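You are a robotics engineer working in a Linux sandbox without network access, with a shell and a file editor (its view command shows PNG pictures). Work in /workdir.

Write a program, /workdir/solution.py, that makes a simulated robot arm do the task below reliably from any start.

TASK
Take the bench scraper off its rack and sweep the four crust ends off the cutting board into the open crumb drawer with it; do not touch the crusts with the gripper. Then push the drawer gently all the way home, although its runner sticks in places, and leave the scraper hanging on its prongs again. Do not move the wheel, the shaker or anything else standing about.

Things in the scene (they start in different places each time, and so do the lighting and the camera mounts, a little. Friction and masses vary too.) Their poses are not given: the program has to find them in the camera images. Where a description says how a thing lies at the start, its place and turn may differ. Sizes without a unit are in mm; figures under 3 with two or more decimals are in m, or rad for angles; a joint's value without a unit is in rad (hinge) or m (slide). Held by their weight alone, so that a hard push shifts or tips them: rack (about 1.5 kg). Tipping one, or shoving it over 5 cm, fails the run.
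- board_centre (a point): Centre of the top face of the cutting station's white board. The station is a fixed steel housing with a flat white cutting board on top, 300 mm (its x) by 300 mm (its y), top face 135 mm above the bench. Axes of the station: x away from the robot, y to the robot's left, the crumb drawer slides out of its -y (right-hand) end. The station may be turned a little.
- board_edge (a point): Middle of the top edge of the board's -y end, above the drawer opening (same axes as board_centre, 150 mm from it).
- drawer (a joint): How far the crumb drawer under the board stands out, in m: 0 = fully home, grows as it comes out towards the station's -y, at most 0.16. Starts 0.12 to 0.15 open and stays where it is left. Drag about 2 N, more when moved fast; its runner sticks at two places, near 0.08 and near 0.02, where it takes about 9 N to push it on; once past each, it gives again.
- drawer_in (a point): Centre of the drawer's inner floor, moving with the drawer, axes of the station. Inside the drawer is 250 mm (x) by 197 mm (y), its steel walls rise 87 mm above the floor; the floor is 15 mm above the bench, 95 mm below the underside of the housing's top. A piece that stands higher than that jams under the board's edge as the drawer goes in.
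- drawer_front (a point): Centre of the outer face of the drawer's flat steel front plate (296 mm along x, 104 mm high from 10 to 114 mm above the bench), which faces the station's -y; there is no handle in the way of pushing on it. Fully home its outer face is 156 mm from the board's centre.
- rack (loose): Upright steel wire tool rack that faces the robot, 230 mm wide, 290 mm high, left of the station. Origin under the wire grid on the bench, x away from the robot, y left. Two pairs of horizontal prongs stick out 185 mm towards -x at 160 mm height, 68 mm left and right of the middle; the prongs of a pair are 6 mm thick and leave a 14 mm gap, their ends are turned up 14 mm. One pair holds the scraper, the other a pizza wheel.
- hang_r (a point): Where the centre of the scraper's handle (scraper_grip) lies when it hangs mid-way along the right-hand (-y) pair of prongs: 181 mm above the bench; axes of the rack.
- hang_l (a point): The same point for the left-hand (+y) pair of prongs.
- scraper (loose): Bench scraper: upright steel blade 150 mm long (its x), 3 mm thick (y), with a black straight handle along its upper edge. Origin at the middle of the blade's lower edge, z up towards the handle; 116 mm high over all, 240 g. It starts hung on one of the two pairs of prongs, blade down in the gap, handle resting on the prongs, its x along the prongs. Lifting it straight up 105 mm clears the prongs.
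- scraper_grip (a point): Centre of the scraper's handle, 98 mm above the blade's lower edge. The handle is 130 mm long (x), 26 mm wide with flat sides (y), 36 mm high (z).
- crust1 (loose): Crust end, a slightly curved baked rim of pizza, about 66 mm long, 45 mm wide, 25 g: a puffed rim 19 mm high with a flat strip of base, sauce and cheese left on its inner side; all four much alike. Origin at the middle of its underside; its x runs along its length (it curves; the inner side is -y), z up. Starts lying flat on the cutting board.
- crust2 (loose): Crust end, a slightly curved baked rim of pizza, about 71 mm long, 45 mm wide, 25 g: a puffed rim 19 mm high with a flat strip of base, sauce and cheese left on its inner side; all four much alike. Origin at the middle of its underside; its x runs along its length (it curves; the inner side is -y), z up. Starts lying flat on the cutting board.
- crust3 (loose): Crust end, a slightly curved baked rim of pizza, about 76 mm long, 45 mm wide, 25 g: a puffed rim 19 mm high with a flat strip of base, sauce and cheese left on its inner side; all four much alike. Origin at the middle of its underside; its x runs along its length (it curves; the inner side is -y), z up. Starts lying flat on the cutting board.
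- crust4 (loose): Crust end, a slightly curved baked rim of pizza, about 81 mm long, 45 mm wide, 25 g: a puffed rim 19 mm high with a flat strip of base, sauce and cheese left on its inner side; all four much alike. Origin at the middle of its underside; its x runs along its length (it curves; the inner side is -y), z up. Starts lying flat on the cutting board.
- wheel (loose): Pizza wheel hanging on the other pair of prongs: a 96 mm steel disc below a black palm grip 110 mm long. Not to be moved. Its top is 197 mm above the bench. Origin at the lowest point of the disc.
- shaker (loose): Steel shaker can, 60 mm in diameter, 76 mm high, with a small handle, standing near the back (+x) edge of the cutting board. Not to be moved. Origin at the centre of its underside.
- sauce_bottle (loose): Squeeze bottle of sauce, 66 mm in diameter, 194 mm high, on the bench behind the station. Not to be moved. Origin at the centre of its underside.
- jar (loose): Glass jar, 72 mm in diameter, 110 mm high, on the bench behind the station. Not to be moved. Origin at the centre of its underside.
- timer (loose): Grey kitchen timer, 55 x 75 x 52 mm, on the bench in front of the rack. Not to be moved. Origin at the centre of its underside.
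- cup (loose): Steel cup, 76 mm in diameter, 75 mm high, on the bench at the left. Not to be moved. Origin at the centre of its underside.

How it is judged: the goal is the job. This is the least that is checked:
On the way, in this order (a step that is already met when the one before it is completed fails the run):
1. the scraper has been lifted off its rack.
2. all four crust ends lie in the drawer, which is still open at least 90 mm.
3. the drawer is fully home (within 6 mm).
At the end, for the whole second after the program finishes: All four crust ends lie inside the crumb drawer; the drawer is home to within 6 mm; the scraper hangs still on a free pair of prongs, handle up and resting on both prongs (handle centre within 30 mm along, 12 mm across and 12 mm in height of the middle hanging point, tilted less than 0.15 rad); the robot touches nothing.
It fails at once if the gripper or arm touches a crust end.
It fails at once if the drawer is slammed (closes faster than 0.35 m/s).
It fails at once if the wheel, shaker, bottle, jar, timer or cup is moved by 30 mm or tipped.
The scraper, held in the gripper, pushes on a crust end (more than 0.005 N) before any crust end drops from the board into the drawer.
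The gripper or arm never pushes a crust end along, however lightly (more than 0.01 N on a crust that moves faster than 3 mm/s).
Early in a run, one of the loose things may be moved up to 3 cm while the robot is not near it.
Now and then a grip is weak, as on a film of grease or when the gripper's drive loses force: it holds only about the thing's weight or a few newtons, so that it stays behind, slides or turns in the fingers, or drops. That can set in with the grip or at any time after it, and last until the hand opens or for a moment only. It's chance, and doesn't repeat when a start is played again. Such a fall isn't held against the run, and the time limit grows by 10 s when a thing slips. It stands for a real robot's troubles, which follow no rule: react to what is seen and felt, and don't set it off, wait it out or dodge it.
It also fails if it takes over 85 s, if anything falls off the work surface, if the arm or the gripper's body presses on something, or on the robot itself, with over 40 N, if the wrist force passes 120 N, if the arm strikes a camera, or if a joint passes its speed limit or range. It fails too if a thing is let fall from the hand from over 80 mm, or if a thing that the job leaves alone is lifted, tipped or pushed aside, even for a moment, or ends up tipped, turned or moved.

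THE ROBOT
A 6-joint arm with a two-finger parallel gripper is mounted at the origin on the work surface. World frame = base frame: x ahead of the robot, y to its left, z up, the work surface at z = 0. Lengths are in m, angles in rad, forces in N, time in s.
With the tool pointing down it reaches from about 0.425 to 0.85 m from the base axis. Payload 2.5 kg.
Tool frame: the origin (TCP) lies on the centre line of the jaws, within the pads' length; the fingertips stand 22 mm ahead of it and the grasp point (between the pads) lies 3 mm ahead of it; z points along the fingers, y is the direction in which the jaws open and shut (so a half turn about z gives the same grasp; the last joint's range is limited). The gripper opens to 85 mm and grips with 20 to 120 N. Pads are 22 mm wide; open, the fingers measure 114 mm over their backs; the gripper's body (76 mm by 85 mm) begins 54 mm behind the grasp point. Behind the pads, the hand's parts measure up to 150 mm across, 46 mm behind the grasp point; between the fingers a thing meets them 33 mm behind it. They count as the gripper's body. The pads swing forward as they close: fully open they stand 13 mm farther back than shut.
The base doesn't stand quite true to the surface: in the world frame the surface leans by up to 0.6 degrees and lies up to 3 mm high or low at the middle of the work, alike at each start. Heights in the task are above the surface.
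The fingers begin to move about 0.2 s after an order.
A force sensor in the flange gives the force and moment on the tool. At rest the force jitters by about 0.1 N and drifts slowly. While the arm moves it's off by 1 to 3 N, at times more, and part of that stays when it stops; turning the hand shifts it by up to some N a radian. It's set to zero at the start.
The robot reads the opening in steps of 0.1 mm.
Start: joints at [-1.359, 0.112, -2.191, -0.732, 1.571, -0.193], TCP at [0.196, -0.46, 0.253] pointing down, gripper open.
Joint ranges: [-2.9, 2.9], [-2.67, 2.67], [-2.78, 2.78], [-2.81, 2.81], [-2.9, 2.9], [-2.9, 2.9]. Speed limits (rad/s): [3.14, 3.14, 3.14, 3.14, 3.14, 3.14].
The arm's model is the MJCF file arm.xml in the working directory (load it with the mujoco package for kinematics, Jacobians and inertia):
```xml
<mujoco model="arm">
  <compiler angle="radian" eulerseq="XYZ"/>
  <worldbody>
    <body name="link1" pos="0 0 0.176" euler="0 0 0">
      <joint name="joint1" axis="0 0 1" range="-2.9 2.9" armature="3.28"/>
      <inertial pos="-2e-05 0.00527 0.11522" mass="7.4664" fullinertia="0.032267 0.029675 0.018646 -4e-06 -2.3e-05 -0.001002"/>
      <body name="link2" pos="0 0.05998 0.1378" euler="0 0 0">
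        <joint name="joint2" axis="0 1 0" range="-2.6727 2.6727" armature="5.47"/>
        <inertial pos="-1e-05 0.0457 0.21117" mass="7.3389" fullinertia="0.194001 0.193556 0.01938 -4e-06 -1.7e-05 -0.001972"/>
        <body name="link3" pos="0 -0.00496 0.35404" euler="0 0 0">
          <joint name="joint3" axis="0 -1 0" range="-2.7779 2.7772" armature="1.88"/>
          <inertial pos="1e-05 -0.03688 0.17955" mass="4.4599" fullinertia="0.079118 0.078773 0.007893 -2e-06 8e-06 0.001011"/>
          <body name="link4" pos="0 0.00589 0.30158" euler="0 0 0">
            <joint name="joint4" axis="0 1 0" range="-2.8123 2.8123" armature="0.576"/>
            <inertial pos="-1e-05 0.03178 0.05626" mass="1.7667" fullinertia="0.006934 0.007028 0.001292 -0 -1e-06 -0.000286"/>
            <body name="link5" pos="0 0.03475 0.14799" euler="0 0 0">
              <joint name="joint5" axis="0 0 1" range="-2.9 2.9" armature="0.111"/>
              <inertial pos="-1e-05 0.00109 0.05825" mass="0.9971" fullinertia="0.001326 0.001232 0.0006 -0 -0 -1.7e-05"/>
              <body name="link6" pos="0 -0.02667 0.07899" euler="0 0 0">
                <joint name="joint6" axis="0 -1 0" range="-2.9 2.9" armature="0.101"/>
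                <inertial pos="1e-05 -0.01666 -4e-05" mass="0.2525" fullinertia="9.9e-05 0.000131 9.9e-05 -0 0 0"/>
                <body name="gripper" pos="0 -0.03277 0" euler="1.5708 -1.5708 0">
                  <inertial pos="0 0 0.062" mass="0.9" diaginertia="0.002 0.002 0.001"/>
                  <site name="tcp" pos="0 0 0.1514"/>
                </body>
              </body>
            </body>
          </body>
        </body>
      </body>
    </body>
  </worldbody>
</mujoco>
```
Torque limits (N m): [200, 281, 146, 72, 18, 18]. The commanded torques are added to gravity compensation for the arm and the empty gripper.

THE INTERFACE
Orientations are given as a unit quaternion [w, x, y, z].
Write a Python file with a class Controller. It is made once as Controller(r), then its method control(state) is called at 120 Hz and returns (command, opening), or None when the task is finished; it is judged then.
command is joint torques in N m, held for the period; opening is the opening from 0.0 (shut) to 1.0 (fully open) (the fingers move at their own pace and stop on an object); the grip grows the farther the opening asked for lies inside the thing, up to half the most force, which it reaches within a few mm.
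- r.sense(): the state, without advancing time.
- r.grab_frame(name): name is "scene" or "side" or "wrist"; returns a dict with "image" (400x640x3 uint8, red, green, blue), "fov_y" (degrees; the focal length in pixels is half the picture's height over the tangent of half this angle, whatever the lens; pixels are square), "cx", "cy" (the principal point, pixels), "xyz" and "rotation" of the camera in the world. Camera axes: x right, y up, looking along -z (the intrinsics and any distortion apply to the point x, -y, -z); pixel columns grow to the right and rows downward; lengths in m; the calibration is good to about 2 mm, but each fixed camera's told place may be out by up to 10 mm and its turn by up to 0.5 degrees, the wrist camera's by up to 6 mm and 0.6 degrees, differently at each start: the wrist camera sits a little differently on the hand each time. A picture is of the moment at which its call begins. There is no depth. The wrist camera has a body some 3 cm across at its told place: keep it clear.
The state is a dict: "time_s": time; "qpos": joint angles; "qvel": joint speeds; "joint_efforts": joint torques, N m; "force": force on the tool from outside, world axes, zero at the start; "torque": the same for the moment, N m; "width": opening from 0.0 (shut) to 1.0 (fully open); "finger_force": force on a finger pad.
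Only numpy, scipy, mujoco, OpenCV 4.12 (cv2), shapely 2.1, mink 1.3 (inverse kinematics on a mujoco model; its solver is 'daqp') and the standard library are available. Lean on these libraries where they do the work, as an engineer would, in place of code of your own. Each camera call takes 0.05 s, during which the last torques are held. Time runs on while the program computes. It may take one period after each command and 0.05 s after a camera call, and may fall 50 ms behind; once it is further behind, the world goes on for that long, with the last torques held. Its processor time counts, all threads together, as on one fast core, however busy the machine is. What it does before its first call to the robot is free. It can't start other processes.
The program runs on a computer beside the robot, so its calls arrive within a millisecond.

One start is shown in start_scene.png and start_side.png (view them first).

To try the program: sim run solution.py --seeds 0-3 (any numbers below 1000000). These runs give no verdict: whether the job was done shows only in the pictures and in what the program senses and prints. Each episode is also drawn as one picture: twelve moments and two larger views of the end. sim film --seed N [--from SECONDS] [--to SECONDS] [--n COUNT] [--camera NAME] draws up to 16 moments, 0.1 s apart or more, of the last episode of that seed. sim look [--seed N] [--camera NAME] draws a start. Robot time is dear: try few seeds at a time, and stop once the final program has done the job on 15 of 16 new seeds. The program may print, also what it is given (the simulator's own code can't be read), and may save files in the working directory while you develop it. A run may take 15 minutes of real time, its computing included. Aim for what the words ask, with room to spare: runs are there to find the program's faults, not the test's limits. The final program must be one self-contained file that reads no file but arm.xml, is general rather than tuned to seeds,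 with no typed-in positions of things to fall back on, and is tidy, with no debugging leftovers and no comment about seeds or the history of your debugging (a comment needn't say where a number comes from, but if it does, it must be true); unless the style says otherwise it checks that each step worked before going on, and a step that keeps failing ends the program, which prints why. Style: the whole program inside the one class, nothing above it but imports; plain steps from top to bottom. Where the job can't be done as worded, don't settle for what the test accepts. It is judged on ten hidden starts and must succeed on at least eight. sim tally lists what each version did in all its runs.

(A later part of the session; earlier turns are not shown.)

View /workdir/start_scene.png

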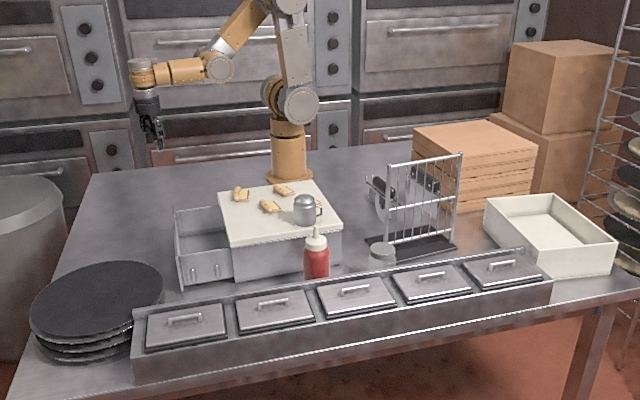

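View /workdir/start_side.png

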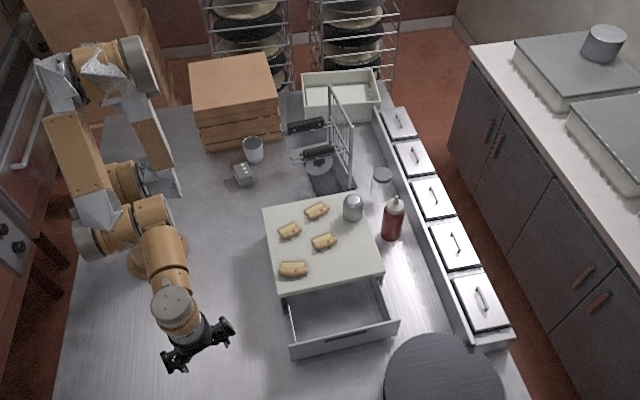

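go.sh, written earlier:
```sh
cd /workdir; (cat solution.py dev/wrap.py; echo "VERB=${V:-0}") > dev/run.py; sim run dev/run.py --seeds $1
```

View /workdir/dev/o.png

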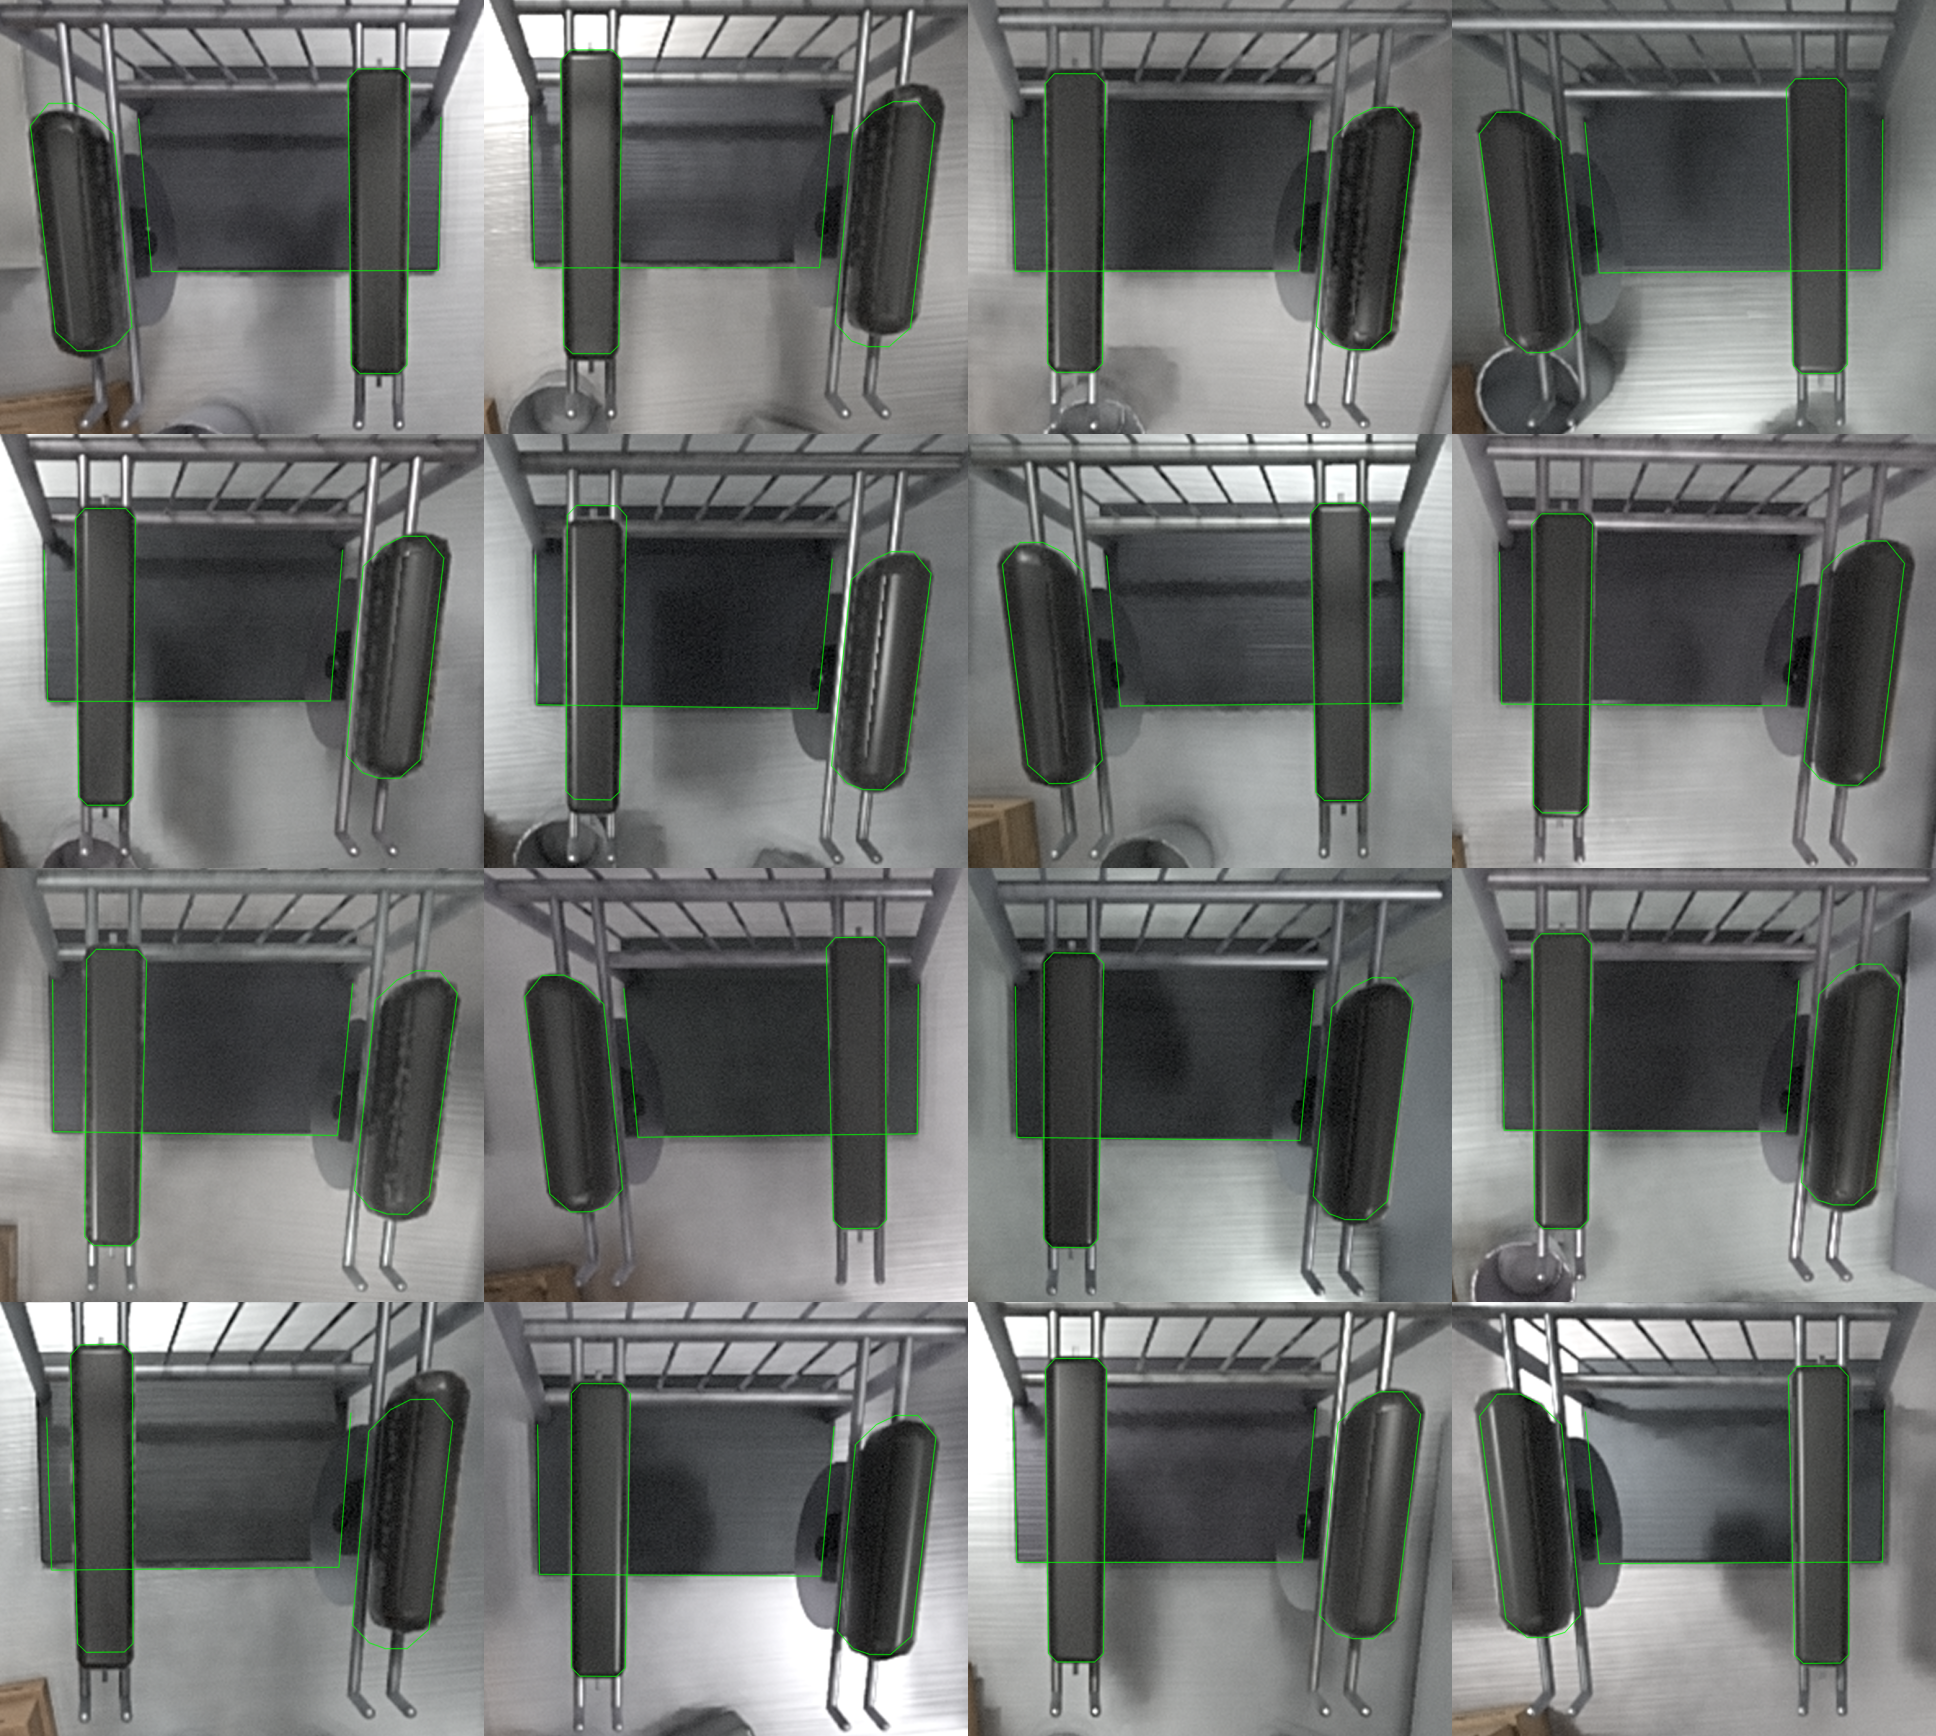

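```bash
cd /workdir; cat -n solution.py | sed -n 1,340p
```

```bash
cd /workdir; cat -n solution.py | sed -n 340,700p; cat dev/go.sh dev/wrap.py dev/off.py dev/ed.py
```

```text
     1	import itertools
     2	
     3	import cv2
     4	import mink
     5	import mujoco
     6	import numpy as np
     7	import shapely
     8	from scipy.cluster.vq import kmeans2
     9	from scipy.optimize import least_squares
    10	from scipy.spatial.transform import Rotation
    11	
    12	
    13	class Controller:
    14	    """Sweeps the crusts into the drawer with the scraper, hangs it up again and shuts the drawer.
    15	
    16	    The steps are generators that yield one torque command per control period; job() lists them.
    17	    Poses are 4x4 matrices. The station's frame has its origin at the centre of the board's top face.
    18	    A place is where the blade stands on the board: (x, y, yaw) in that frame.
    19	    """
    20	
    21	    DT = 1 / 120
    22	    JAWS = 0.085
    23	    JOINT_FRICTION = np.array([2.7, 5.4, 2.35, 1.6, 0.34, 0.35])
    24	    BOARD_HALF, BOARD_HEIGHT = 0.15, 0.135
    25	    BLADE_HALF, HANDLE_HEIGHT, HANDLE_WIDTH = 0.075, 0.098, 0.026
    26	    HANG_X, HANG_Y, HANG_Z = -0.0925, 0.068, 0.083  # the hanging scraper's origin in the rack's frame
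    27	    CRUST_AREA = 0.0037  # of one crust, as the side camera sees it
    28	    GRID = 0.002  # resolution of flattened pictures
    29	    LIFT = 0.15  # lift off the prongs that also clears the wheel and the shaker
    30	    HOVER = 0.01  # height of the blade over the board between strokes
    31	    TILT = 0.12  # the hand leans back to keep its camera clear of the rack
    32	    NEAREST = 0.42  # least distance of the hand from the base axis
    33	
    34	    class Failure(Exception):
    35	        """A step could not be done."""
    36	
    37	    class Dropped(Exception):
    38	        """The scraper has left the fingers."""
    39	
    40	    def __init__(self, r):
    41	        cv2.setNumThreads(1)
    42	        self.robot = r
    43	        self.model = mujoco.MjModel.from_xml_path("arm.xml")
    44	        self.model.opt.gravity[:] = 0
    45	        self.data = mujoco.MjData(self.model)
    46	        self.ik = mink.Configuration(self.model)
    47	        self.ik_task = mink.FrameTask("tcp", "site", position_cost=1.0, orientation_cost=0.3)
    48	
    49	        self.state = r.sense()
    50	        self.q_ref, self.v_ref, self.integral = np.array(self.state["qpos"]), np.zeros(6), np.zeros(6)
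    51	        self.target = self.tool_pose()
    52	        self.force = np.zeros(3)
    53	        self.opening = 1.0
    54	
    55	        self.camera_error = {"wrist": np.zeros(6), "side": np.zeros(6)}
    56	        self.camera_mount = self.station = self.shaker = self.rack = self.scraper = self.scraper_side = None
    57	        self.good_grip = self.pose(z=self.HANDLE_HEIGHT + 0.009) @ self.hand()  # the tool in the scraper's frame
    58	        self.grip, self.slip = self.good_grip, 0.0
    59	        self.steps = self.job()
    60	
    61	    def control(self, state):
    62	        self.state = state
    63	        self.force += 0.3 * (state["force"] - self.force)
    64	        try:
    65	            return next(self.steps), self.opening
    66	        except StopIteration:
    67	            self.say("done")
    68	        except self.Failure as why:
    69	            self.say(f"giving up: {why}")
    70	        return None
    71	
    72	    def say(self, text):
    73	        print(f"{self.state['time_s']:5.1f} s  {text}")
    74	
    75	    # ------------------------------------------------------------------ the job
    76	
    77	    def job(self):
    78	        yield from self.find_station()
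    79	        yield from self.find_rack()
    80	        yield from self.find_hanging_scraper()
    81	        for _ in range(4):
    82	            try:
    83	                yield from self.take_scraper()
    84	                yield from self.sweep_board()
    85	                yield from self.hang_scraper()
    86	            except self.Dropped:
    87	                self.say("the scraper dropped; looking for it on the rack")
    88	                yield from self.let_go()
    89	            yield from self.find_hanging_scraper()
    90	            if self.hangs_well() and not (yield from self.find_crusts()):
    91	                break
    92	        else:
    93	            raise self.Failure("four tries did not leave the board clear and the scraper hanging well")
    94	        yield from self.check_drawer()
    95	        yield from self.shut_drawer()
    96	
    97	    def find_station(self):
    98	        """Finds the board around the crusts, and calibrates the wrist and side cameras on the way."""
    99	        side = yield from self.look("side")
   100	        blobs = self.crust_blobs(side, self.pose(z=self.BOARD_HEIGHT), (0.33, 0.85), (-0.35, 0.35))  # within reach
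   101	        crusts = [blob.mean(0) for blob in blobs if len(blob) * self.GRID ** 2 < 2.5 * self.CRUST_AREA]
   102	        if not crusts:
   103	            raise self.Failure("no crusts are seen within reach")
   104	        middle = self.pose(*np.median(crusts, axis=0), self.BOARD_HEIGHT)
   105	
   106	        view = yield from self.look("wrist")
   107	        self.camera_mount = np.linalg.solve(view["tool"], view["pose"])[:3, 3]
   108	        views = []
   109	        for x, y, yaw in ((-0.02, -0.09, -1.2), (0.03, 0.11, 0)):
   110	            yield from self.move(self.camera_over(middle @ self.pose(x, y, 0.43, yaw)))
   111	            views.append((yield from self.look("wrist")))
   112	        board = self.outline(side, middle, self.box(self.BOARD_HALF, self.BOARD_HALF, 0))
   113	        rough, _ = self.search([side, *views], middle, board, 0, (0.1, 0.1), 0.005, 0.24)
   114	
   115	        # The edges of the open pads, fixed in the tool frame, tie the camera to the hand.
   116	        pads = np.array([[[x, y, z], [-0.011, y, 0.009]] for y in (-0.0432, 0.0432)
   117	                         for x, z in ((0.006, 0.009), (-0.011, -0.011))])
   118	
   119	        def board_and_pads(x):
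   120	            return ([(v, self.project(v, rough @ self.nudge(x[6:]), board, x[:6]), 0) for v in views]
   121	                    + [(dict(v, rows=len(v["grey"])), self.project(v, v["tool"], pads, x[:6]), 0) for v in views])
   122	
   123	        spread = [0.004] * 3 + [0.006] * 3 + [0.02, 0.02, 0.005, 0.012, 0.012, 0.05]
   124	        x, quality = self.fit(board_and_pads, spread, 14)
   125	        if quality < 0.7:
   126	            raise self.Failure("the cutting board was not found")
   127	        self.camera_error["wrist"], self.station = x[:6], rough @ self.nudge(x[6:])
   128	
   129	        self.camera_error["side"], quality = self.fit(
   130	            lambda x: [(side, self.project(side, self.station, board, x), 0)], [0.007] * 3 + [0.006] * 3, 10)
   131	        if quality < 0.5:
   132	            raise self.Failure("the side camera does not see the board where the wrist camera does")
   133	
   134	        shaker, score = self.find_shaker(views[-1], (self.BOARD_HALF / 2, 0), (0.06, 0.13))
   135	        if score < 0.4:
   136	            raise self.Failure("the shaker was not found on the back half of the board")
   137	        self.shaker = [shaker, shaker]  # as first seen and as last seen; the blade keeps clear of both
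   138	        self.say(f"station at {self.station[:3, 3].round(3)}, shaker on it at {shaker.round(3)}")
   139	
   140	    def find_rack(self):
   141	        """Searches the bench left of the station for the rack, and tells the scraper from the wheel."""
   142	        left = self.station @ self.pose(0.04, 0.37, -self.BOARD_HEIGHT)
   143	        yield from self.move(self.camera_over(left @ self.pose(z=0.52)))
   144	        view = yield from self.look("wrist")
   145	        rough, _ = self.fit_rack(view, left @ self.pose(-self.HANG_X), 1, (0.1, 0.12), 0.3)
   146	
   147	        yield from self.move(self.camera_over(rough @ self.pose(self.HANG_X - 0.01, z=0.46)))
   148	        view = yield from self.look("wrist")
   149	        self.rack, quality = self.fit_rack(view, rough, 1, (0.04, 0.04), 0.08)
   150	        self.scraper_side = max((-1, 1), key=lambda side: sum(
   151	            self.match_ends(view, self.rack, edges)[1] for edges in self.rack_outlines(view, self.rack, side)[1:]))
   152	        if quality < 0.3:
   153	            raise self.Failure("the rack was not found")
   154	        self.say(f"rack at {self.rack[:3, 3].round(3)}, scraper on the {'left' if self.scraper_side > 0 else 'right'}")
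   155	
   156	    def find_hanging_scraper(self):
   157	        """Looks straight down on the scraper's prongs for the exact place of its handle."""
   158	        yield from self.move(self.camera_over(self.hang_pose() @ self.pose(-0.01, z=0.35)))
   159	        view = yield from self.look("wrist")
   160	        self.rack, _ = self.fit_rack(view, self.rack, self.scraper_side, (0.04, 0.04), 0.08)
   161	        self.scraper = self.fit_handle(view)
   162	        if self.handle_shade(view) > 0.75:
   163	            raise self.Failure("the scraper is not on its prongs")
   164	
   165	    def take_scraper(self):
   166	        """Grips the handle, lifts it off the prongs and checks that it has come along."""
   167	        for _ in range(4):
   168	            self.opening, self.grip = 0.65, self.good_grip
   169	            yield from self.move(self.scraper @ self.pose(z=0.05) @ self.grip, self.scraper @ self.grip)
   170	            yield from self.set_jaws(0.0)
   171	            yield from self.carry(self.scraper @ self.pose(z=0.015))
   172	            if (yield from self.grip_is_good()):
   173	                self.say("scraper in hand")
   174	                return
   175	            self.say("the scraper slipped; gripping it again")
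   176	            yield from self.hang_scraper()
   177	            yield from self.find_hanging_scraper()
   178	        raise self.Failure("the scraper keeps slipping out of the fingers")
   179	
   180	    def sweep_board(self):
   181	        """Looks, sweeps the best lane and comes back along it until the board is clear, then returns to the rack."""
   182	        aloft = self.HANG_Z + self.LIFT - self.BOARD_HEIGHT
   183	        place = None
   184	        for strokes in itertools.count():
   185	            crusts = yield from self.find_crusts()
   186	            if not crusts:
   187	                break
   188	            if strokes == 6:
   189	                raise self.Failure("crusts are still on the board after six strokes")
   190	            start, end = self.plan_stroke(crusts, place)
   191	            self.say(f"{len(crusts)} on the board; sweeping from {start.round(3)} to {end.round(3)}")
   192	            if place is None:
   193	                yield from self.carry(self.scraper @ self.pose(z=self.LIFT), self.on_board(start, aloft),
   194	                                      self.on_board(start, 0.028))
   195	                yield from self.measure_grip()
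   196	            else:
   197	                yield from self.carry(self.on_board(start, self.HOVER))
   198	            unloaded = yield from self.rest_force()
   199	            way = self.height_over(self.station) - 0.003
   200	            yield from self.feel(self.station[:3, 2] * -way, 0.03, 5.0, unloaded)
   201	            if self.height_over(self.station) > 0.012:
   202	                self.say("the blade came down on something; backing off to look again")
   203	                place = start + (0, 0.05, 0)
   204	                yield from self.carry(self.on_board(start, 0.035), self.on_board(place, 0.035))
   205	                continue
   206	            stop = yield from self.scrape(start, end, unloaded)
   207	
   208	            yield from self.carry(self.on_board(stop, self.HOVER))
   209	            if not self.gripping_firmly():
   210	                yield from self.renew_grip(self.on_lane(start, end, stop[1] + 0.015))
   211	            place = self.on_lane(start, end, start[1])
   212	            yield from self.carry(self.on_board(place, self.HOVER))
   213	            yield from self.renew_grip(place)
   214	        if place is not None:
   215	            self.say("board clear")
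   216	            yield from self.carry(self.on_board(place, aloft), self.hang_pose() @ self.pose(z=self.LIFT))
   217	            yield from self.enter_gap()
   218	
   219	    def hang_scraper(self):
   220	        """From just above the prongs, with the blade between them, sets the handle down and lets go."""
   221	        yield from self.feel(self.rack[:3, 2] * -0.018, 0.015, 4.0)
   222	        yield from self.let_go()
   223	
   224	    def hangs_well(self):
   225	        off = np.linalg.solve(self.hang_pose(), self.scraper)[:2, 3]
   226	        self.say(f"the scraper hangs {(off * 1000).round(1)} mm from the middle of its prongs")
   227	        return np.all(abs(off) < (0.018, 0.004))
   228	
   229	    def check_drawer(self):
   230	        """Looks down into the drawer: there must be crusts in it and none on the bench around it."""
   231	        yield from self.move(self.camera_over(self.hang_pose() @ self.pose(-0.03, z=0.42)),
   232	                             self.camera_over(self.station @ self.pose(-0.01, -0.22, 0.36)))
   233	        view = yield from self.look("wrist")
   234	        rim = self.station @ self.pose(z=-0.033)
   235	        blobs = self.crust_blobs(view, rim, (-0.22, 0.22), (-0.38, -self.BOARD_HALF))
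   236	        inside = [abs(blob[:, 0].mean()) < 0.13 and blob[:, 1].mean() > -0.31 for blob in blobs]
   237	        if not inside or not all(inside):
   238	            raise self.Failure("the crusts are not all in the drawer")
   239	
   240	    def shut_drawer(self):
   241	        """Pushes on the front plate with the shut fingertips until the drawer meets its stop."""
   242	        def fingertips(opening, z=-0.05):
   243	            front = self.station @ self.pose(0, -0.156 - opening, z, yaw=-np.pi / 2)
   244	            return front @ self.hand(-0.35) @ self.pose(0.011, 0, -0.022)
   245	
   246	        self.opening = 0.0
   247	        inward = self.station[:3, 1]
   248	        yield from self.move(fingertips(0.18, z=0.08), fingertips(0.18))
   249	        for _ in range(3):
   250	            unloaded = yield from self.rest_force()
   251	            way = inward @ (fingertips(0.01) - self.target)[:3, 3]
   252	            stopped = yield from self.feel(inward * max(way, 0.001), 0.03, 22.0, unloaded)
   253	            if not stopped:
   254	                stopped = yield from self.feel(inward * 0.022, 0.01, 13.0, unloaded)
   255	            gap = inward @ (fingertips(0) - self.tool_pose())[:3, 3] + 0.002  # the arm gives under the push
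   256	            yield from self.move(fingertips(gap + 0.03))
   257	            if stopped and abs(gap) < 0.004:
   258	                self.say(f"drawer home, its stop felt {gap * 1000:.1f} mm from where it was expected")
   259	                yield from self.move(fingertips(0.06, z=0.08))
   260	                return
   261	            self.say(f"the drawer stopped {gap * 1000:.0f} mm out")
   262	        raise self.Failure("the drawer does not go home")
   263	
   264	    # ------------------------------------------------------------------ handling the scraper
   265	
   266	    def plan_stroke(self, crusts, place):
   267	        """Picks the straight stroke from behind all crusts to the drawer that holds them most squarely.
   268	
   269	        place is where the blade is now, or None if it will come down from above.
   270	        """
   271	        shaker = shapely.MultiPoint(self.shaker)
   272	        corners = shapely.get_coordinates(crusts)
   273	        centres = shapely.get_coordinates(shapely.centroid(crusts))
   274	        best, best_score = None, -np.inf
   275	        for x, yaw in itertools.product(np.arange(-0.11, 0.08, 0.005), (-0.3, 0, 0.3)):
   276	            back = np.array([-np.sin(yaw), np.cos(yaw)])
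   277	            start = np.array([x, ((corners @ back).max() + 0.008 - x * back[0]) / back[1], yaw])
   278	            if start[1] > 0.2 or (place is not None and self.swept(place, start).distance(shaker) < 0.04):
   279	                continue
   280	            for drift in np.arange(-0.06, 0.061, 0.02):
   281	                end = np.array([x + drift, -self.BOARD_HALF + 0.003, 0])
   282	                lane = self.swept(start, end)
   283	                room = lane.distance(shaker)
   284	                path = shapely.linestrings(np.c_[[start[:2], end[:2]], [0, 0], [1, 1]] @ self.station[:2].T)
   285	                if room < 0.04 or path.distance(shapely.Point(0, 0)) < self.NEAREST:
   286	                    continue
   287	                score = self.rate_stroke(start, end, centres[shapely.intersects(crusts, lane)])
   288	                score -= 40 * max(0.058 - room, 0)  # the shaker's handle may stick out this far
   289	                if score > best_score:
   290	                    best, best_score = (start, end), score
   291	        if best is None:
   292	            raise self.Failure("no stroke reaches the crusts without touching the shaker")
   293	        return best
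   294	
   295	    def rate_stroke(self, start, end, centres):
   296	        """Scores a stroke by what it does to the crusts it meets."""
   297	        score = -2 * abs(end[0] - start[0]) - 2 * abs(start[2]) - 10 * max(start[1] - 0.145, 0)
   298	        useful = False
   299	        for x, y in centres:
   300	            blade = start + (end - start) * np.clip((start[1] - y - 0.025) / (start[1] - end[1]), 0, 1)
   301	            offset = (x - blade[0]) * np.cos(blade[2]) + (y - blade[1]) * np.sin(blade[2])
   302	            hold = self.BLADE_HALF - abs(offset)  # how far the crust's centre lies inside the blade's end
   303	            useful = useful or hold > 0.005
   304	            carried = np.interp(hold, [0, 0.012, 0.025, 0.075], [0, 0.6, 1, 1.15])
   305	            shoved_aside = np.interp(hold, [-0.04, -0.005, 0.005, 0.025], [0, 1, 1, 0]) * max(0.6, 0.1 + 10 * abs(x))
   306	            lands_on_wall = np.interp(abs(end[0] + offset), [0.06, 0.08, 0.12], [0, 0.2, 2]) * (hold > 0)
   307	            steered_outward = 60 * start[2] * (x - np.clip(x, -0.09, 0.03))
   308	            score += carried - shoved_aside - lands_on_wall - steered_outward
   309	        return score if useful else -np.inf
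   310	
   311	    def scrape(self, start, end, unloaded):
   312	        """Draws the blade towards end, pressing lightly on the board; stops early if it catches or the grip fails."""
   313	        height = self.height_over(self.station)
   314	        seconds = 0.6 + np.linalg.norm((end - start)[:2]) / 0.1
   315	        clock, pace = -0.5, 1.0
   316	        while clock < seconds and pace > 0:
   317	            place = start + self.ease(clock / seconds) * (end - start)
   318	            push = self.station[:3, :3].T @ (self.force - unloaded)
   319	            if pace < 1 or abs(push[1]) > 12 or (place[1] < 0.135 and not self.gripping_firmly()):
   320	                pace -= self.DT / 0.2
   321	            if place[1] < self.BOARD_HALF - 0.002:
   322	                height = max(height + np.clip(push[2] - 3.0, -5, 10) * 0.003 * self.DT, -0.008)
   323	            clock += pace * self.DT
   324	            yield self.servo(self.on_board(place, height) @ self.grip)
   325	        return place
   326	
   327	    def enter_gap(self):
   328	        """From above the prongs, looks at the rack again and lowers the blade in between them."""
   329	        for _ in range(3):
   330	            view = yield from self.measure_grip()
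   331	            rack, quality = self.fit_rack(view, self.rack, self.scraper_side, (0.04, 0.04), 0, with_scraper=False)
   332	            _, unmoved = self.fit_rack(view, self.rack, self.scraper_side, (0.001, 0.001), 0, with_scraper=False)
   333	            if quality > unmoved + 0.2 and np.linalg.norm((rack - self.rack)[:2, 3]) > 0.006:
   334	                self.say("the rack has been moved")
   335	                self.rack = rack
   336	            yield from self.carry(self.hang_pose() @ self.pose(z=0.105))
   337	            yield from self.feel(self.rack[:3, 2] * -0.095, 0.04, 5.0)
   338	            self.check_holding()
   339	            if self.height_over(self.hang_pose()) < 0.045:
   340	                return
```

```text
   340	                return
   341	            self.say("the blade missed the gap")
   342	            yield from self.carry(self.hang_pose() @ self.pose(z=self.LIFT))
   343	        raise self.Failure("the blade does not go in between the prongs")
   344	
   345	    def renew_grip(self, place):
   346	        """If the scraper has slipped, stands it on the board between the fingers and grips it afresh."""
   347	        for tries in itertools.count():
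   348	            if (yield from self.grip_is_good()):
   349	                return
   350	            if tries == 3:
   351	                raise self.Failure("the scraper keeps slipping in the fingers")
   352	            self.say("the scraper slipped; gripping it again")
   353	            yield from self.carry(self.on_board(place, 0.003))
   354	            yield from self.feel(self.station[:3, 2] * -0.007, 0.012, 4.0)
   355	            yield from self.set_jaws((self.HANDLE_WIDTH + 0.008) / self.JAWS)
   356	            self.grip = self.good_grip
   357	            yield from self.move(self.on_board(place, 0) @ self.grip)
   358	            yield from self.set_jaws(0.0)
   359	            yield from self.carry(self.on_board(place, self.HOVER))
   360	
   361	    def measure_grip(self):
   362	        """Looks how far the handle has slid or turned in the plane of the pads, and allows for it."""
   363	        view = yield from self.look("wrist")
   364	        self.check_holding()
   365	        upright = self.nudge([0, 0, self.HANDLE_HEIGHT, np.pi / 2, 0, 0])  # that plane, through the handle
   366	        corners = self.handle()[:, [0, 2, 1]]
   367	
   368	        def refine(guess):
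   369	            edges = self.outline(view, guess, corners)
   370	            x, match = self.fit(lambda x: [(view, self.project(view, guess @ self.pose(*x), edges), 1)],
   371	                                [0.003, 0.003, 0.0005, 0.02], 3)
   372	            return guess @ self.pose(*x[:2], yaw=x[3]), match
   373	
   374	        unslipped = view["tool"] @ np.linalg.inv(self.good_grip) @ upright
   375	        handle, quality = refine(unslipped)
   376	        if quality < 0.75:
   377	            rough, _ = self.search([view], unslipped, self.outline(view, unslipped, corners), 1,
   378	                                   (0.03, 0.024), 0.002, 0.48, spacing=5)
   379	            other, other_quality = refine(rough)
   380	            if other_quality > quality + 0.1:
   381	                handle = other
   382	        moved = np.linalg.solve(unslipped, handle)
   383	        slide, turn = moved[0, 3], moved[1, 0]
   384	        sink = moved[1, 3] + 0.04 * turn  # of the handle's front half, which is what the camera sees
   385	        self.slip = max(abs(slide), abs(sink), 0.07 * abs(turn))
   386	        self.grip = upright @ np.linalg.solve(handle, view["tool"]) if self.slip > 0.0045 else self.good_grip
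   387	        return view
   388	
   389	    def grip_is_good(self):
   390	        yield from self.measure_grip()
   391	        return self.gripping_firmly() and self.slip < 0.007
   392	
   393	    def gripping_firmly(self):
   394	        return self.state["finger_force"] > 35
   395	
   396	    def check_holding(self):
   397	        if abs(self.state["width"] * self.JAWS - self.HANDLE_WIDTH) > 0.006:
   398	            raise self.Dropped
   399	
   400	    def carry(self, *scraper_poses):
   401	        yield from self.move(*[pose @ self.grip for pose in scraper_poses])
   402	        self.check_holding()
   403	
   404	    def let_go(self):
   405	        """Opens the fingers and raises them above the rack."""
   406	        yield from self.set_jaws(0.65)
   407	        self.opening = 1.0
   408	        yield from self.move(self.pose(z=max(0.32 - self.target[2, 3], 0.0)) @ self.target)
   409	
   410	    # ------------------------------------------------------------------ finding things
   411	
   412	    def rack_outlines(self, view, rack, side):
   413	        """The rack's dark parts, in its frame: base plate, wheel's grip, and scraper's handle on the given side."""
   414	        parts = (self.box(0.0575, 0.115, 0.003) + (-0.0575, 0, 0.003),
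   415	                 self.box(0.054, 0.014, 0.017, 0.009) + (self.HANG_X, -side * self.HANG_Y, 0.18),
   416	                 self.handle() + (self.HANG_X, side * self.HANG_Y, self.HANG_Z + self.HANDLE_HEIGHT))
   417	        outlines = [self.outline(view, rack, part) for part in parts]
   418	        return [edges[edges[..., 0].min(1) < -0.01] for edges in outlines]  # the grid hides the plate's far edge
   419	
   420	    def fit_rack(self, view, near, side, spread, turn, with_scraper=True):
   421	        """Returns the rack's pose and how well it matches. Each tool may hang anywhere along its prongs."""
   422	        count = 3 if with_scraper else 2
   423	        edges = np.concatenate(self.rack_outlines(view, near, side)[:count])
   424	        rough, _ = self.search([view], near, edges, 1, spread, 0.004, turn)
   425	        parts = self.rack_outlines(view, rough, side)[:count]
   426	
   427	        def model(x):
   428	            rack = rough @ self.pose(*x[:2], yaw=x[2])
   429	            return [(view, self.project(view, rack @ self.pose(slid), part), 1)
   430	                    for part, slid in zip(parts, (0, *x[3:]))]
   431	
   432	        x, quality = self.fit(model, [0.01, 0.01, 0.05, 0.005, 0.005], 7)
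   433	        return rough @ self.pose(*x[:2], yaw=x[2]), quality
   434	
   435	    def fit_handle(self, view):
   436	        """Returns the pose of the scraper on its prongs."""
   437	        edges = self.outline(view, self.hang_pose(), self.handle() + (0, 0, self.HANDLE_HEIGHT))
   438	        rough, _ = self.match_ends(view, self.hang_pose(), edges)
   439	        rough, _ = self.search([view], rough, edges, 1, (0.001, 0.008), 0.0005, 0, spacing=3)
   440	        x, _ = self.fit(lambda x: [(view, self.project(view, rough @ self.pose(*x[:2], yaw=x[2]), edges), 1)],
   441	                        [0.002, 0.002, 0.005], 2)
   442	        return rough @ self.pose(*x[:2], yaw=x[2])
   443	
   444	    def handle_shade(self, view):
   445	        """The brightness of the handle's near end as a share of that of the bench on both sides of it."""
   446	        top = self.scraper @ self.pose(z=self.HANDLE_HEIGHT + 0.016)
   447	        left, middle, right = (np.median(self.flatten(view, top, (-0.058, -0.04), (y - 0.008, y + 0.009))[1])
   448	                               for y in (0.026, 0, -0.026))
   449	        return middle / np.mean([left, right])
   450	
   451	    def match_ends(self, view, pose, edges):
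   452	        """Slides a handle's outline along the prongs; returns where its two ends fit best, and how well."""
   453	        ends = edges[abs(edges[:, 0, 0] - edges[:, 1, 0]) < 0.02]
   454	        return self.search([view], pose, ends, 1, (0.03, 0.001), 0.001, 0, spacing=2)
   455	
   456	    def find_shaker(self, view, near, spread):
   457	        """Returns the shaker's (x, y) on the board and how well it matches."""
   458	        can = np.array([[r * np.cos(a), r * np.sin(a), z] for a in np.arange(12) * np.pi / 6
   459	                        for r, z in ((0.03, 0), (0.03, 0.062), (0.021, 0.076))])
   460	        near = self.station @ self.pose(*near)
   461	        found, score = self.search([view], near, self.outline(view, near, can), 0, spread, 0.002, 0, spacing=4)
   462	        return np.linalg.solve(self.station, found)[:2, 3], score
   463	
   464	    def find_crusts(self):
   465	        """Returns the outlines of the crusts on the board, and notes where the shaker stands now."""
   466	        view = yield from self.look("side")
   467	        shaker, score = self.find_shaker(view, self.shaker[0], (0.034, 0.034))
   468	        if score > 0.6:
   469	            self.shaker[1] = shaker
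   470	        crusts = []
   471	        for blob in self.crust_blobs(view, self.station @ self.pose(z=0.004), (-0.18, 0.16), (-self.BOARD_HALF, 0.19)):
   472	            if abs(blob.mean(0)).max() < self.BOARD_HALF:
   473	                count = max(1, int(len(blob) * self.GRID ** 2 / self.CRUST_AREA + 0.45))
   474	                _, piece = kmeans2(blob, count, minit="++", rng=0)
   475	                crusts += [shapely.MultiPoint(blob[piece == i]).convex_hull for i in np.unique(piece)]
   476	        return crusts
   477	
   478	    def flatten(self, view, plane, xs, ys):
   479	        """Maps the picture onto a rectangle in the xy plane of a pose; returns its grid points and their colours."""
   480	        grid = np.stack(np.meshgrid(np.arange(*xs, self.GRID), np.arange(*ys, self.GRID), 0), -1)[:, :, 0]
   481	        pixels = self.project(view, plane, grid).astype(np.float32)
   482	        return grid[..., :2], cv2.remap(view["image"], pixels, None, cv2.INTER_LINEAR) + 20.0
   483	
   484	    def crust_blobs(self, view, plane, xs, ys):
   485	        """Returns the grid points of each yellow-brown patch in such a rectangle."""
   486	        grid, colour = self.flatten(view, plane, xs, ys)
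   487	        colour /= np.median((colour / colour.sum(2, keepdims=True)).reshape(-1, 3), axis=0)  # white balance
   488	        red, green, blue = np.moveaxis(colour / colour.sum(2, keepdims=True), 2, 0)
   489	        mask = ((red - blue > 0.027) & (green - blue > 0.25 * (red - blue))).astype(np.uint8)
   490	        mask = cv2.morphologyEx(mask, cv2.MORPH_OPEN, np.ones((3, 3)))
   491	        count, labels, stats, _ = cv2.connectedComponentsWithStats(mask)
   492	        return [grid[labels == i] for i in range(1, count)
   493	                if stats[i, cv2.CC_STAT_AREA] * self.GRID ** 2 > 0.25 * self.CRUST_AREA]
   494	
   495	    # ------------------------------------------------------------------ matching shapes to pictures
   496	
   497	    def look(self, name):
   498	        """Takes a picture at rest. With no torque added, joint friction holds the arm while it is worked on."""
   499	        yield from self.wait(0.1)
   500	        yield np.zeros(6)
   501	        tool, frame = self.tool_pose(), self.robot.grab_frame(name)
   502	        pose = self.pose(*frame["xyz"])
   503	        pose[:3, :3] = Rotation.from_quat(frame["rotation"], scalar_first=True).as_matrix()
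   504	        return dict(frame, name=name, tool=tool, pose=pose, **self.greys(frame["image"]),
   505	                    focal=len(frame["image"]) / 2 / np.tan(np.radians(frame["fov_y"]) / 2),
   506	                    rows=238 if name == "wrist" else len(frame["image"]))  # the rows that the fingers leave free
   507	
   508	    @staticmethod
   509	    def greys(image):
   510	        """The picture in grey, and also matt: without the thin glints that would pass for edges of dark things."""
   511	        grey = cv2.GaussianBlur(cv2.cvtColor(image, cv2.COLOR_RGB2GRAY).astype(np.float32) + 20, (0, 0), 0.7)
   512	        return {"grey": grey, "matt": cv2.morphologyEx(grey, cv2.MORPH_OPEN, np.ones((7, 7)))}
   513	
   514	    def project(self, view, pose, points, error=None):
   515	        error = self.camera_error[view["name"]] if error is None else error
   516	        to_camera = np.linalg.solve(view["pose"] @ self.nudge(error), pose)
   517	        p = points @ to_camera[:3, :3].T + to_camera[:3, 3]
   518	        return p[..., :2] / p[..., 2:] * (-view["focal"], view["focal"]) + (view["cx"], view["cy"])
   519	
   520	    def outline(self, view, pose, corners):
   521	        """The segments between the corners of a convex body that make up its silhouette."""
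   522	        hull = cv2.convexHull(self.project(view, pose, corners).astype(np.float32), returnPoints=False)[:, 0]
   523	        return np.stack([corners[hull], corners[np.roll(hull, -1)]], axis=1)
   524	
   525	    @staticmethod
   526	    def sample(segments, spacing):
   527	        """Spreads points along pixel segments; returns each one's segment, end weights and outward normal."""
   528	        along = segments[:, 1] - segments[:, 0]
   529	        length = np.linalg.norm(along, axis=1) + 1e-9
   530	        counts = np.maximum(1, np.round(length / spacing)).astype(int)
   531	        index = np.repeat(np.arange(len(segments)), counts)
   532	        share = np.concatenate([(np.arange(n) + 0.5) / n for n in counts])
   533	        return index, np.c_[1 - share, share][..., None], (along[:, ::-1] * (1, -1) / length[:, None])[index]
   534	
   535	    def search(self, views, centre, edges, dark, spread, step, turn, spacing=12):
   536	        """Tries an outline on a grid of shifts and turns about centre; returns the best pose and its score.
   537	
   538	        dark is 1 for a body that is darker than its background, 0 if it may be either.
   539	        """
   540	        shifts = np.stack(np.meshgrid(*[np.arange(-s, s + step / 2, step) for s in spread], 0), -1).reshape(-1, 3)
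   541	        yaws = np.linspace(-turn, turn, 1 + 2 * round(turn / 0.04))
   542	        scores = np.zeros((len(yaws), len(shifts)))
   543	        for view in views:
   544	            smooth = cv2.GaussianBlur(np.log(view["matt" if dark else "grey"]), (0, 0), 1.2)
   545	            gradient = np.dstack([cv2.Sobel(smooth, -1, 1, 0), cv2.Sobel(smooth, -1, 0, 1)])[:view["rows"]]
   546	            for yaw, score in zip(yaws, scores):
   547	                turned = edges @ self.pose(yaw=yaw)[:3, :3].T
   548	                index, ends, normals = self.sample(self.project(view, centre, turned), spacing)
   549	                points = shifts[:, None] + (turned[index] * ends).sum(1)
   550	                pixels = self.project(view, centre, points).astype(np.float32)
   551	                across = np.einsum("ijk,jk->ij", cv2.remap(gradient, pixels, None, cv2.INTER_LINEAR), normals)
   552	                score += np.tanh(across / 0.8 if dark else abs(across) / 0.4).mean(1) / len(views)
   553	        i, j = np.unravel_index(scores.argmax(), scores.shape)
   554	        return centre @ self.pose(*shifts[j], yaw=yaws[i]), scores[i, j]
   555	
   556	    def find_edges(self, view, segments, dark, radius):
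   557	        """Looks across the segments for the picture's strongest edge within radius pixels."""
   558	        index, ends, normals = self.sample(segments, 4)
   559	        points = (segments[index] * ends).sum(1)
   560	        offsets = np.arange(-radius - 0.5, radius + 0.6, 0.5)
   561	        across = (points[:, None] + offsets[:, None] * normals[:, None]).astype(np.float32)
   562	        picture = view["matt" if dark else "grey"]
   563	        profile = cv2.remap(picture, across, None, cv2.INTER_CUBIC, borderMode=cv2.BORDER_REPLICATE)
   564	        slope = (profile[:, 2:] - profile[:, :-2]) / profile.mean(1, keepdims=True)
   565	        slope, offsets = slope if dark else abs(slope), offsets[1:-1]
   566	        peak = (slope * (1 - 0.4 * (offsets / radius) ** 2)).argmax(1)
   567	        inner = peak.clip(1, len(offsets) - 2)
   568	        a, b, c = (slope[np.arange(len(peak)), inner + k] for k in (-1, 0, 1))
   569	        offset = offsets[inner] + np.clip((a - c) / np.minimum(a - 2 * b + c, -1e-6) / 4, -0.5, 0.5)
   570	        weight = np.clip(b / 0.06, 0, 1) * (peak == inner)
   571	        visible = np.all((points > 2) & (points < (picture.shape[1] - 2, view["rows"])), axis=1)
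   572	        return [item[visible] for item in (index, ends, normals, points + offset[:, None] * normals, weight)]
   573	
   574	    def fit(self, model, spread, radius):
   575	        """Moves a model's outlines onto the pictures' edges.
   576	
   577	        model(x) lists (view, pixel segments, dark); x is expected within spread of zero.
   578	        Returns x and the share of the outlines that lies on an edge.
   579	        """
   580	        def misses(z, found):
   581	            return np.concatenate([weight * (((segments[index] * ends).sum(1) - edge) * normals).sum(1)
   582	                                   for (_, segments, _), (index, ends, normals, edge, weight)
   583	                                   in zip(model(z * spread), found)])
   584	
   585	        def residuals(z, found, scale):
   586	            miss = misses(z, found)
   587	            return np.r_[np.sign(miss) * scale * np.sqrt(np.log1p((miss / scale) ** 2)), z]  # Cauchy loss, and prior
   588	
   589	        z = np.zeros(len(spread))
   590	        for reach in np.round(np.geomspace(radius, 2, 4)):
   591	            found = [self.find_edges(*sight, reach) for sight in model(z * spread)]
   592	            z = least_squares(residuals, z, args=(found, 0.2 + 0.15 * reach), ftol=1e-3, max_nfev=8).x
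   593	        weights = np.concatenate([item[-1] for item in found])
   594	        return z * spread, (weights * (abs(misses(z, found)) < 0.7)).sum() / max(len(weights), 1)
   595	
   596	    # ------------------------------------------------------------------ geometry
   597	
   598	    @staticmethod
   599	    def nudge(x):
   600	        """The pose for a shift x[:3] and a rotation vector x[3:]."""
   601	        pose = np.eye(4)
   602	        pose[:3, :3], pose[:3, 3] = cv2.Rodrigues(np.array(x[3:], float))[0], x[:3]
   603	        return pose
   604	
   605	    def pose(self, x=0.0, y=0.0, z=0.0, yaw=0.0):
   606	        return self.nudge([x, y, z, 0, 0, yaw])
   607	
   608	    def hand(self, tilt=TILT):
   609	        """The hand pointing down, its camera towards +x, its fingers tilted towards +x."""
   610	        return self.nudge([0, 0, 0, 0, -tilt, 0]) @ np.diag([1.0, -1.0, -1.0, 1.0])
   611	
   612	    def camera_over(self, pose):
   613	        """The tool pose that puts the wrist camera at the given pose's origin, looking down."""
   614	        return pose @ self.hand() @ self.pose(*-self.camera_mount)
   615	
   616	    def hang_pose(self):
   617	        return self.rack @ self.pose(self.HANG_X, self.HANG_Y * self.scraper_side, self.HANG_Z)
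   618	
   619	    def on_board(self, place, height):
   620	        return self.station @ self.pose(place[0], place[1], height, place[2])
   621	
   622	    def on_lane(self, start, end, y):
   623	        """The place on a stroke's line that is nearest to y while the blade is well on the board."""
   624	        return start + (end - start) * (start[1] - min(y, self.BOARD_HALF - 0.015)) / (start[1] - end[1])
   625	
   626	    def height_over(self, frame):
   627	        """The height of the held scraper's lower edge in the given frame."""
   628	        return np.linalg.solve(frame, self.target @ np.linalg.inv(self.grip))[2, 3]
   629	
   630	    def swept(self, a, b):
   631	        """The part of the board that the blade passes over between two places."""
   632	        return shapely.multipoints([(x + s * np.cos(yaw), y + s * np.sin(yaw)) for x, y, yaw in (a, b)
   633	                                    for s in (-self.BLADE_HALF, self.BLADE_HALF)]).convex_hull
   634	
   635	    def handle(self):
   636	        """The scraper's handle, at the size that its rounded edges show in a picture."""
   637	        return self.box(0.0642, 0.0127, 0.018, 0.004)
   638	
   639	    @staticmethod
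   640	    def box(x, y, z, chamfer=0.0):
   641	        """The corners of a chamfered box with the given half sizes."""
   642	        signs = np.array(list(itertools.product((-1, 1), repeat=3)))
   643	        return np.unique(np.concatenate([signs * ([x, y, z] - chamfer * (1 - axis)) for axis in np.eye(3)]), axis=0)
   644	
   645	    # ------------------------------------------------------------------ motion
   646	
   647	    def tool_pose(self):
   648	        self.data.qpos[:] = self.state["qpos"]
   649	        mujoco.mj_kinematics(self.model, self.data)
   650	        pose = self.pose(*self.data.site("tcp").xpos)
   651	        pose[:3, :3] = self.data.site("tcp").xmat.reshape(3, 3)
   652	        return pose
   653	
   654	    def servo(self, target):
   655	        """The torques for one period of following a tool pose: inverse dynamics with PID feedback."""
   656	        self.target = target
   657	        self.ik.update(self.q_ref)
   658	        self.ik_task.set_target(mink.SE3.from_matrix(target))
   659	        for _ in range(2):
   660	            self.ik.integrate_inplace(mink.solve_ik(self.ik, [self.ik_task], 1.0, "daqp", damping=1e-6), 1.0)
   661	        velocity = (self.ik.q - self.q_ref) / self.DT
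   662	        rate = np.array([28, 28, 28, 32, 36, 36])
   663	        spring = rate ** 2 * (self.q_ref - self.state["qpos"])
   664	        self.integral += 5 * spring * self.DT
   665	        self.data.qpos[:], self.data.qvel[:] = self.state["qpos"], self.state["qvel"]
   666	        self.data.qacc[:] = (np.clip((velocity - self.v_ref) / self.DT, -10, 10) + spring + self.integral
   667	                             + 1.6 * rate * (velocity - self.state["qvel"]))
   668	        self.q_ref, self.v_ref = self.ik.q, velocity
   669	        mujoco.mj_inverse(self.model, self.data)
   670	        return self.data.qfrc_inverse + 0.8 * self.JOINT_FRICTION * np.tanh(velocity / 0.01)
   671	
   672	    @staticmethod
   673	    def ease(t):
   674	        t = min(max(t, 0.0), 1.0)
   675	        return t ** 3 * (10 - 15 * t + 6 * t * t)
   676	
   677	    def wait(self, seconds):
   678	        for _ in range(int(seconds / self.DT)):
   679	            yield self.servo(self.target)
   680	
   681	    def move(self, *goals):
   682	        """Moves the tool through the goals, rounding the corners, smoothly enough not to shake the arm."""
   683	        start, legs, begin, end = self.target, [], 0.0, 0.0
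   684	        for a, b in itertools.pairwise((start, *goals)):
   685	            shift = b[:3, 3] - a[:3, 3]
   686	            turn = Rotation.from_matrix(a[:3, :3].T @ b[:3, :3]).as_rotvec()
   687	            seconds = max(0.2, 2.4 * np.cbrt(np.linalg.norm(shift)), 1.3 * np.sqrt(np.linalg.norm(turn)))
   688	            legs.append((begin, seconds, shift, turn))
   689	            begin, end = begin + 0.62 * seconds, max(end, begin + seconds)
   690	        for clock in np.arange(self.DT, end + self.DT, self.DT):
   691	            target = start
   692	            for begin, seconds, shift, turn in legs:
   693	                share = self.ease((clock - begin) / seconds)
   694	                target = self.pose(*share * shift) @ target @ self.nudge([0, 0, 0, *share * turn])
   695	            yield self.servo(target)
   696	
   697	    def rest_force(self):
   698	        yield from self.wait(0.15)
   699	        return self.force.copy()
   700	
cd /workdir; (cat solution.py dev/wrap.py; echo "VERB=${V:-0}") > dev/run.py; sim run dev/run.py --seeds $1

import pickle, time
Sol=Controller
class Controller(Sol):
    def __init__(s,r):
        s.L=[]; s.V=[]; s.E=[]; super().__init__(r)
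    def look(s,name):
        v=yield from super().look(name)
        v['t']=s.state['time_s']; s.V.append({k:x for k,x in v.items() if k not in('grey','matt')}); return v
    def fit(s,model,spread,radius):
        t=time.process_time(); x,q=super().fit(model,spread,radius)
        s.E.append((s.state['time_s'],[(v['t'],S) for v,S,_ in model(x)],x.copy(),q))
        if VERB: print('      fit t=%.1f q=%.2f cpu=%.2f'%(s.state['time_s'],q,time.process_time()-t),np.round(x*1000,1).tolist())
        return x,q
    def measure_grip(s):
        v=yield from super().measure_grip()
        sl=s.good_grip@np.linalg.inv(s.grip); h=sl@[0,0,.098,1]
        if s.slip>.0045 or s.state['finger_force']<50: print('      t=%.1f grip: handle dx %.1f dz %.1f pitch %.1f deg ff %.0f'%(s.state['time_s'],h[0]*1e3,(h[2]-.098)*1e3,np.degrees(sl[0,2]),s.state['finger_force']))
        return v
    def crust_blobs(s,*a):
        b=super().crust_blobs(*a); print('      blobs',[(round(len(x)*4e-3,1),(x.mean(0)*1e3).round().astype(int).tolist()) for x in b]); return b
    def control(s,st):
        try: o=super().control(st)
        except Exception:
            import traceback; print(traceback.format_exc()); o=None
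        s.L.append(np.r_[st['time_s'],st['qpos'],s.q_ref,st['force'],st['torque'],st['width'],st['finger_force'],s.target[:3,3],s.tool_pose()[:3,3],s.opening])
        if o is None:
            k=int(s.V[0]['xyz'][0]*1e7)%100000; print('saved',k)
            pickle.dump(dict(L=np.array(s.L),V=s.V,E=s.E,**{a:getattr(s,a,None) for a in('station','rack','camera_error','shaker','scraper_side')}),open(f'dev/r_{k}.pkl','wb'))
        return o
    def scrape(s,a,b,u):
        n=len(s.L); p=yield from super().scrape(a,b,u); L=np.array(s.L[n:]); z=(np.linalg.inv(s.station)@np.c_[L[:,24:27],np.ones(len(L))].T)[2]*1e3-107
        print('      contact height',[round(float(z[int(len(z)*f)]),1) for f in (.3,.45,.6,.75,.99)]); return p
    def find_station(s):
        yield from super().find_station(); print('      lean',(s.station[2,:2]*1e3).round(1))
import sys,os,pickle,glob,numpy as np,cv2,time
os.chdir('/workdir'); sys.path.insert(0,'/workdir'); np.set_printoptions(precision=4,suppress=True,linewidth=200)
from solution import Controller
class R:
    def sense(s): return dict(qpos=np.array([-1.359,0.112,-2.191,-0.732,1.571,-0.193]),qvel=np.zeros(6),time_s=0,force=np.zeros(3),width=1)
def load(k):
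    D=pickle.load(open(k if '/' in str(k) else f'dev/r_{k}.pkl','rb')); c=Controller(R())
    for a in('station','rack','camera_error','shaker','scraper_side'): setattr(c,a,D[a])
    for v in D['V']: v.update(c.greys(v['image']))
    return c,D
def draw(v,segs,k=2):
    im=cv2.resize(v['image'][...,::-1],None,fx=k,fy=k,interpolation=cv2.INTER_CUBIC)
    for S in segs:
        for s in S: cv2.line(im,*[tuple((((q+.5)*k-.5)*16).astype(int).tolist()) for q in s],(0,255,0),1,cv2.LINE_AA,4)
    cv2.putText(im,'%.1f'%v.get('t',0),(5,20),0,.7,(0,255,255),2); return im
def sheet(ims,n,path='dev/o.png'):
    ims=list(ims)
    while len(ims)%n: ims.append(ims[0]*0)
    cv2.imwrite(path,np.vstack([np.hstack(ims[i:i+n]) for i in range(0,len(ims),n)]))
if __name__=='__main__':
    c,D=load(sys.argv[1]); sheet([draw(v,[S for e in D['E'] for t,S in e[1] if t==v['t']],1) for v in D['V']],4)
class Ed:
    def __init__(s,p='/workdir/solution.py'): s.p=p; s.s=open(p).read()
    def rep(s,a,b):
        assert a in s.s,a
        s.s=s.s.replace(a,b)
    def between(s,a,b,new):
        i=s.s.index(a); j=s.s.index(b,i); s.s=s.s[:i]+new+s.s[j:]
    def save(s): open(s.p,'w').write(s.s)
```

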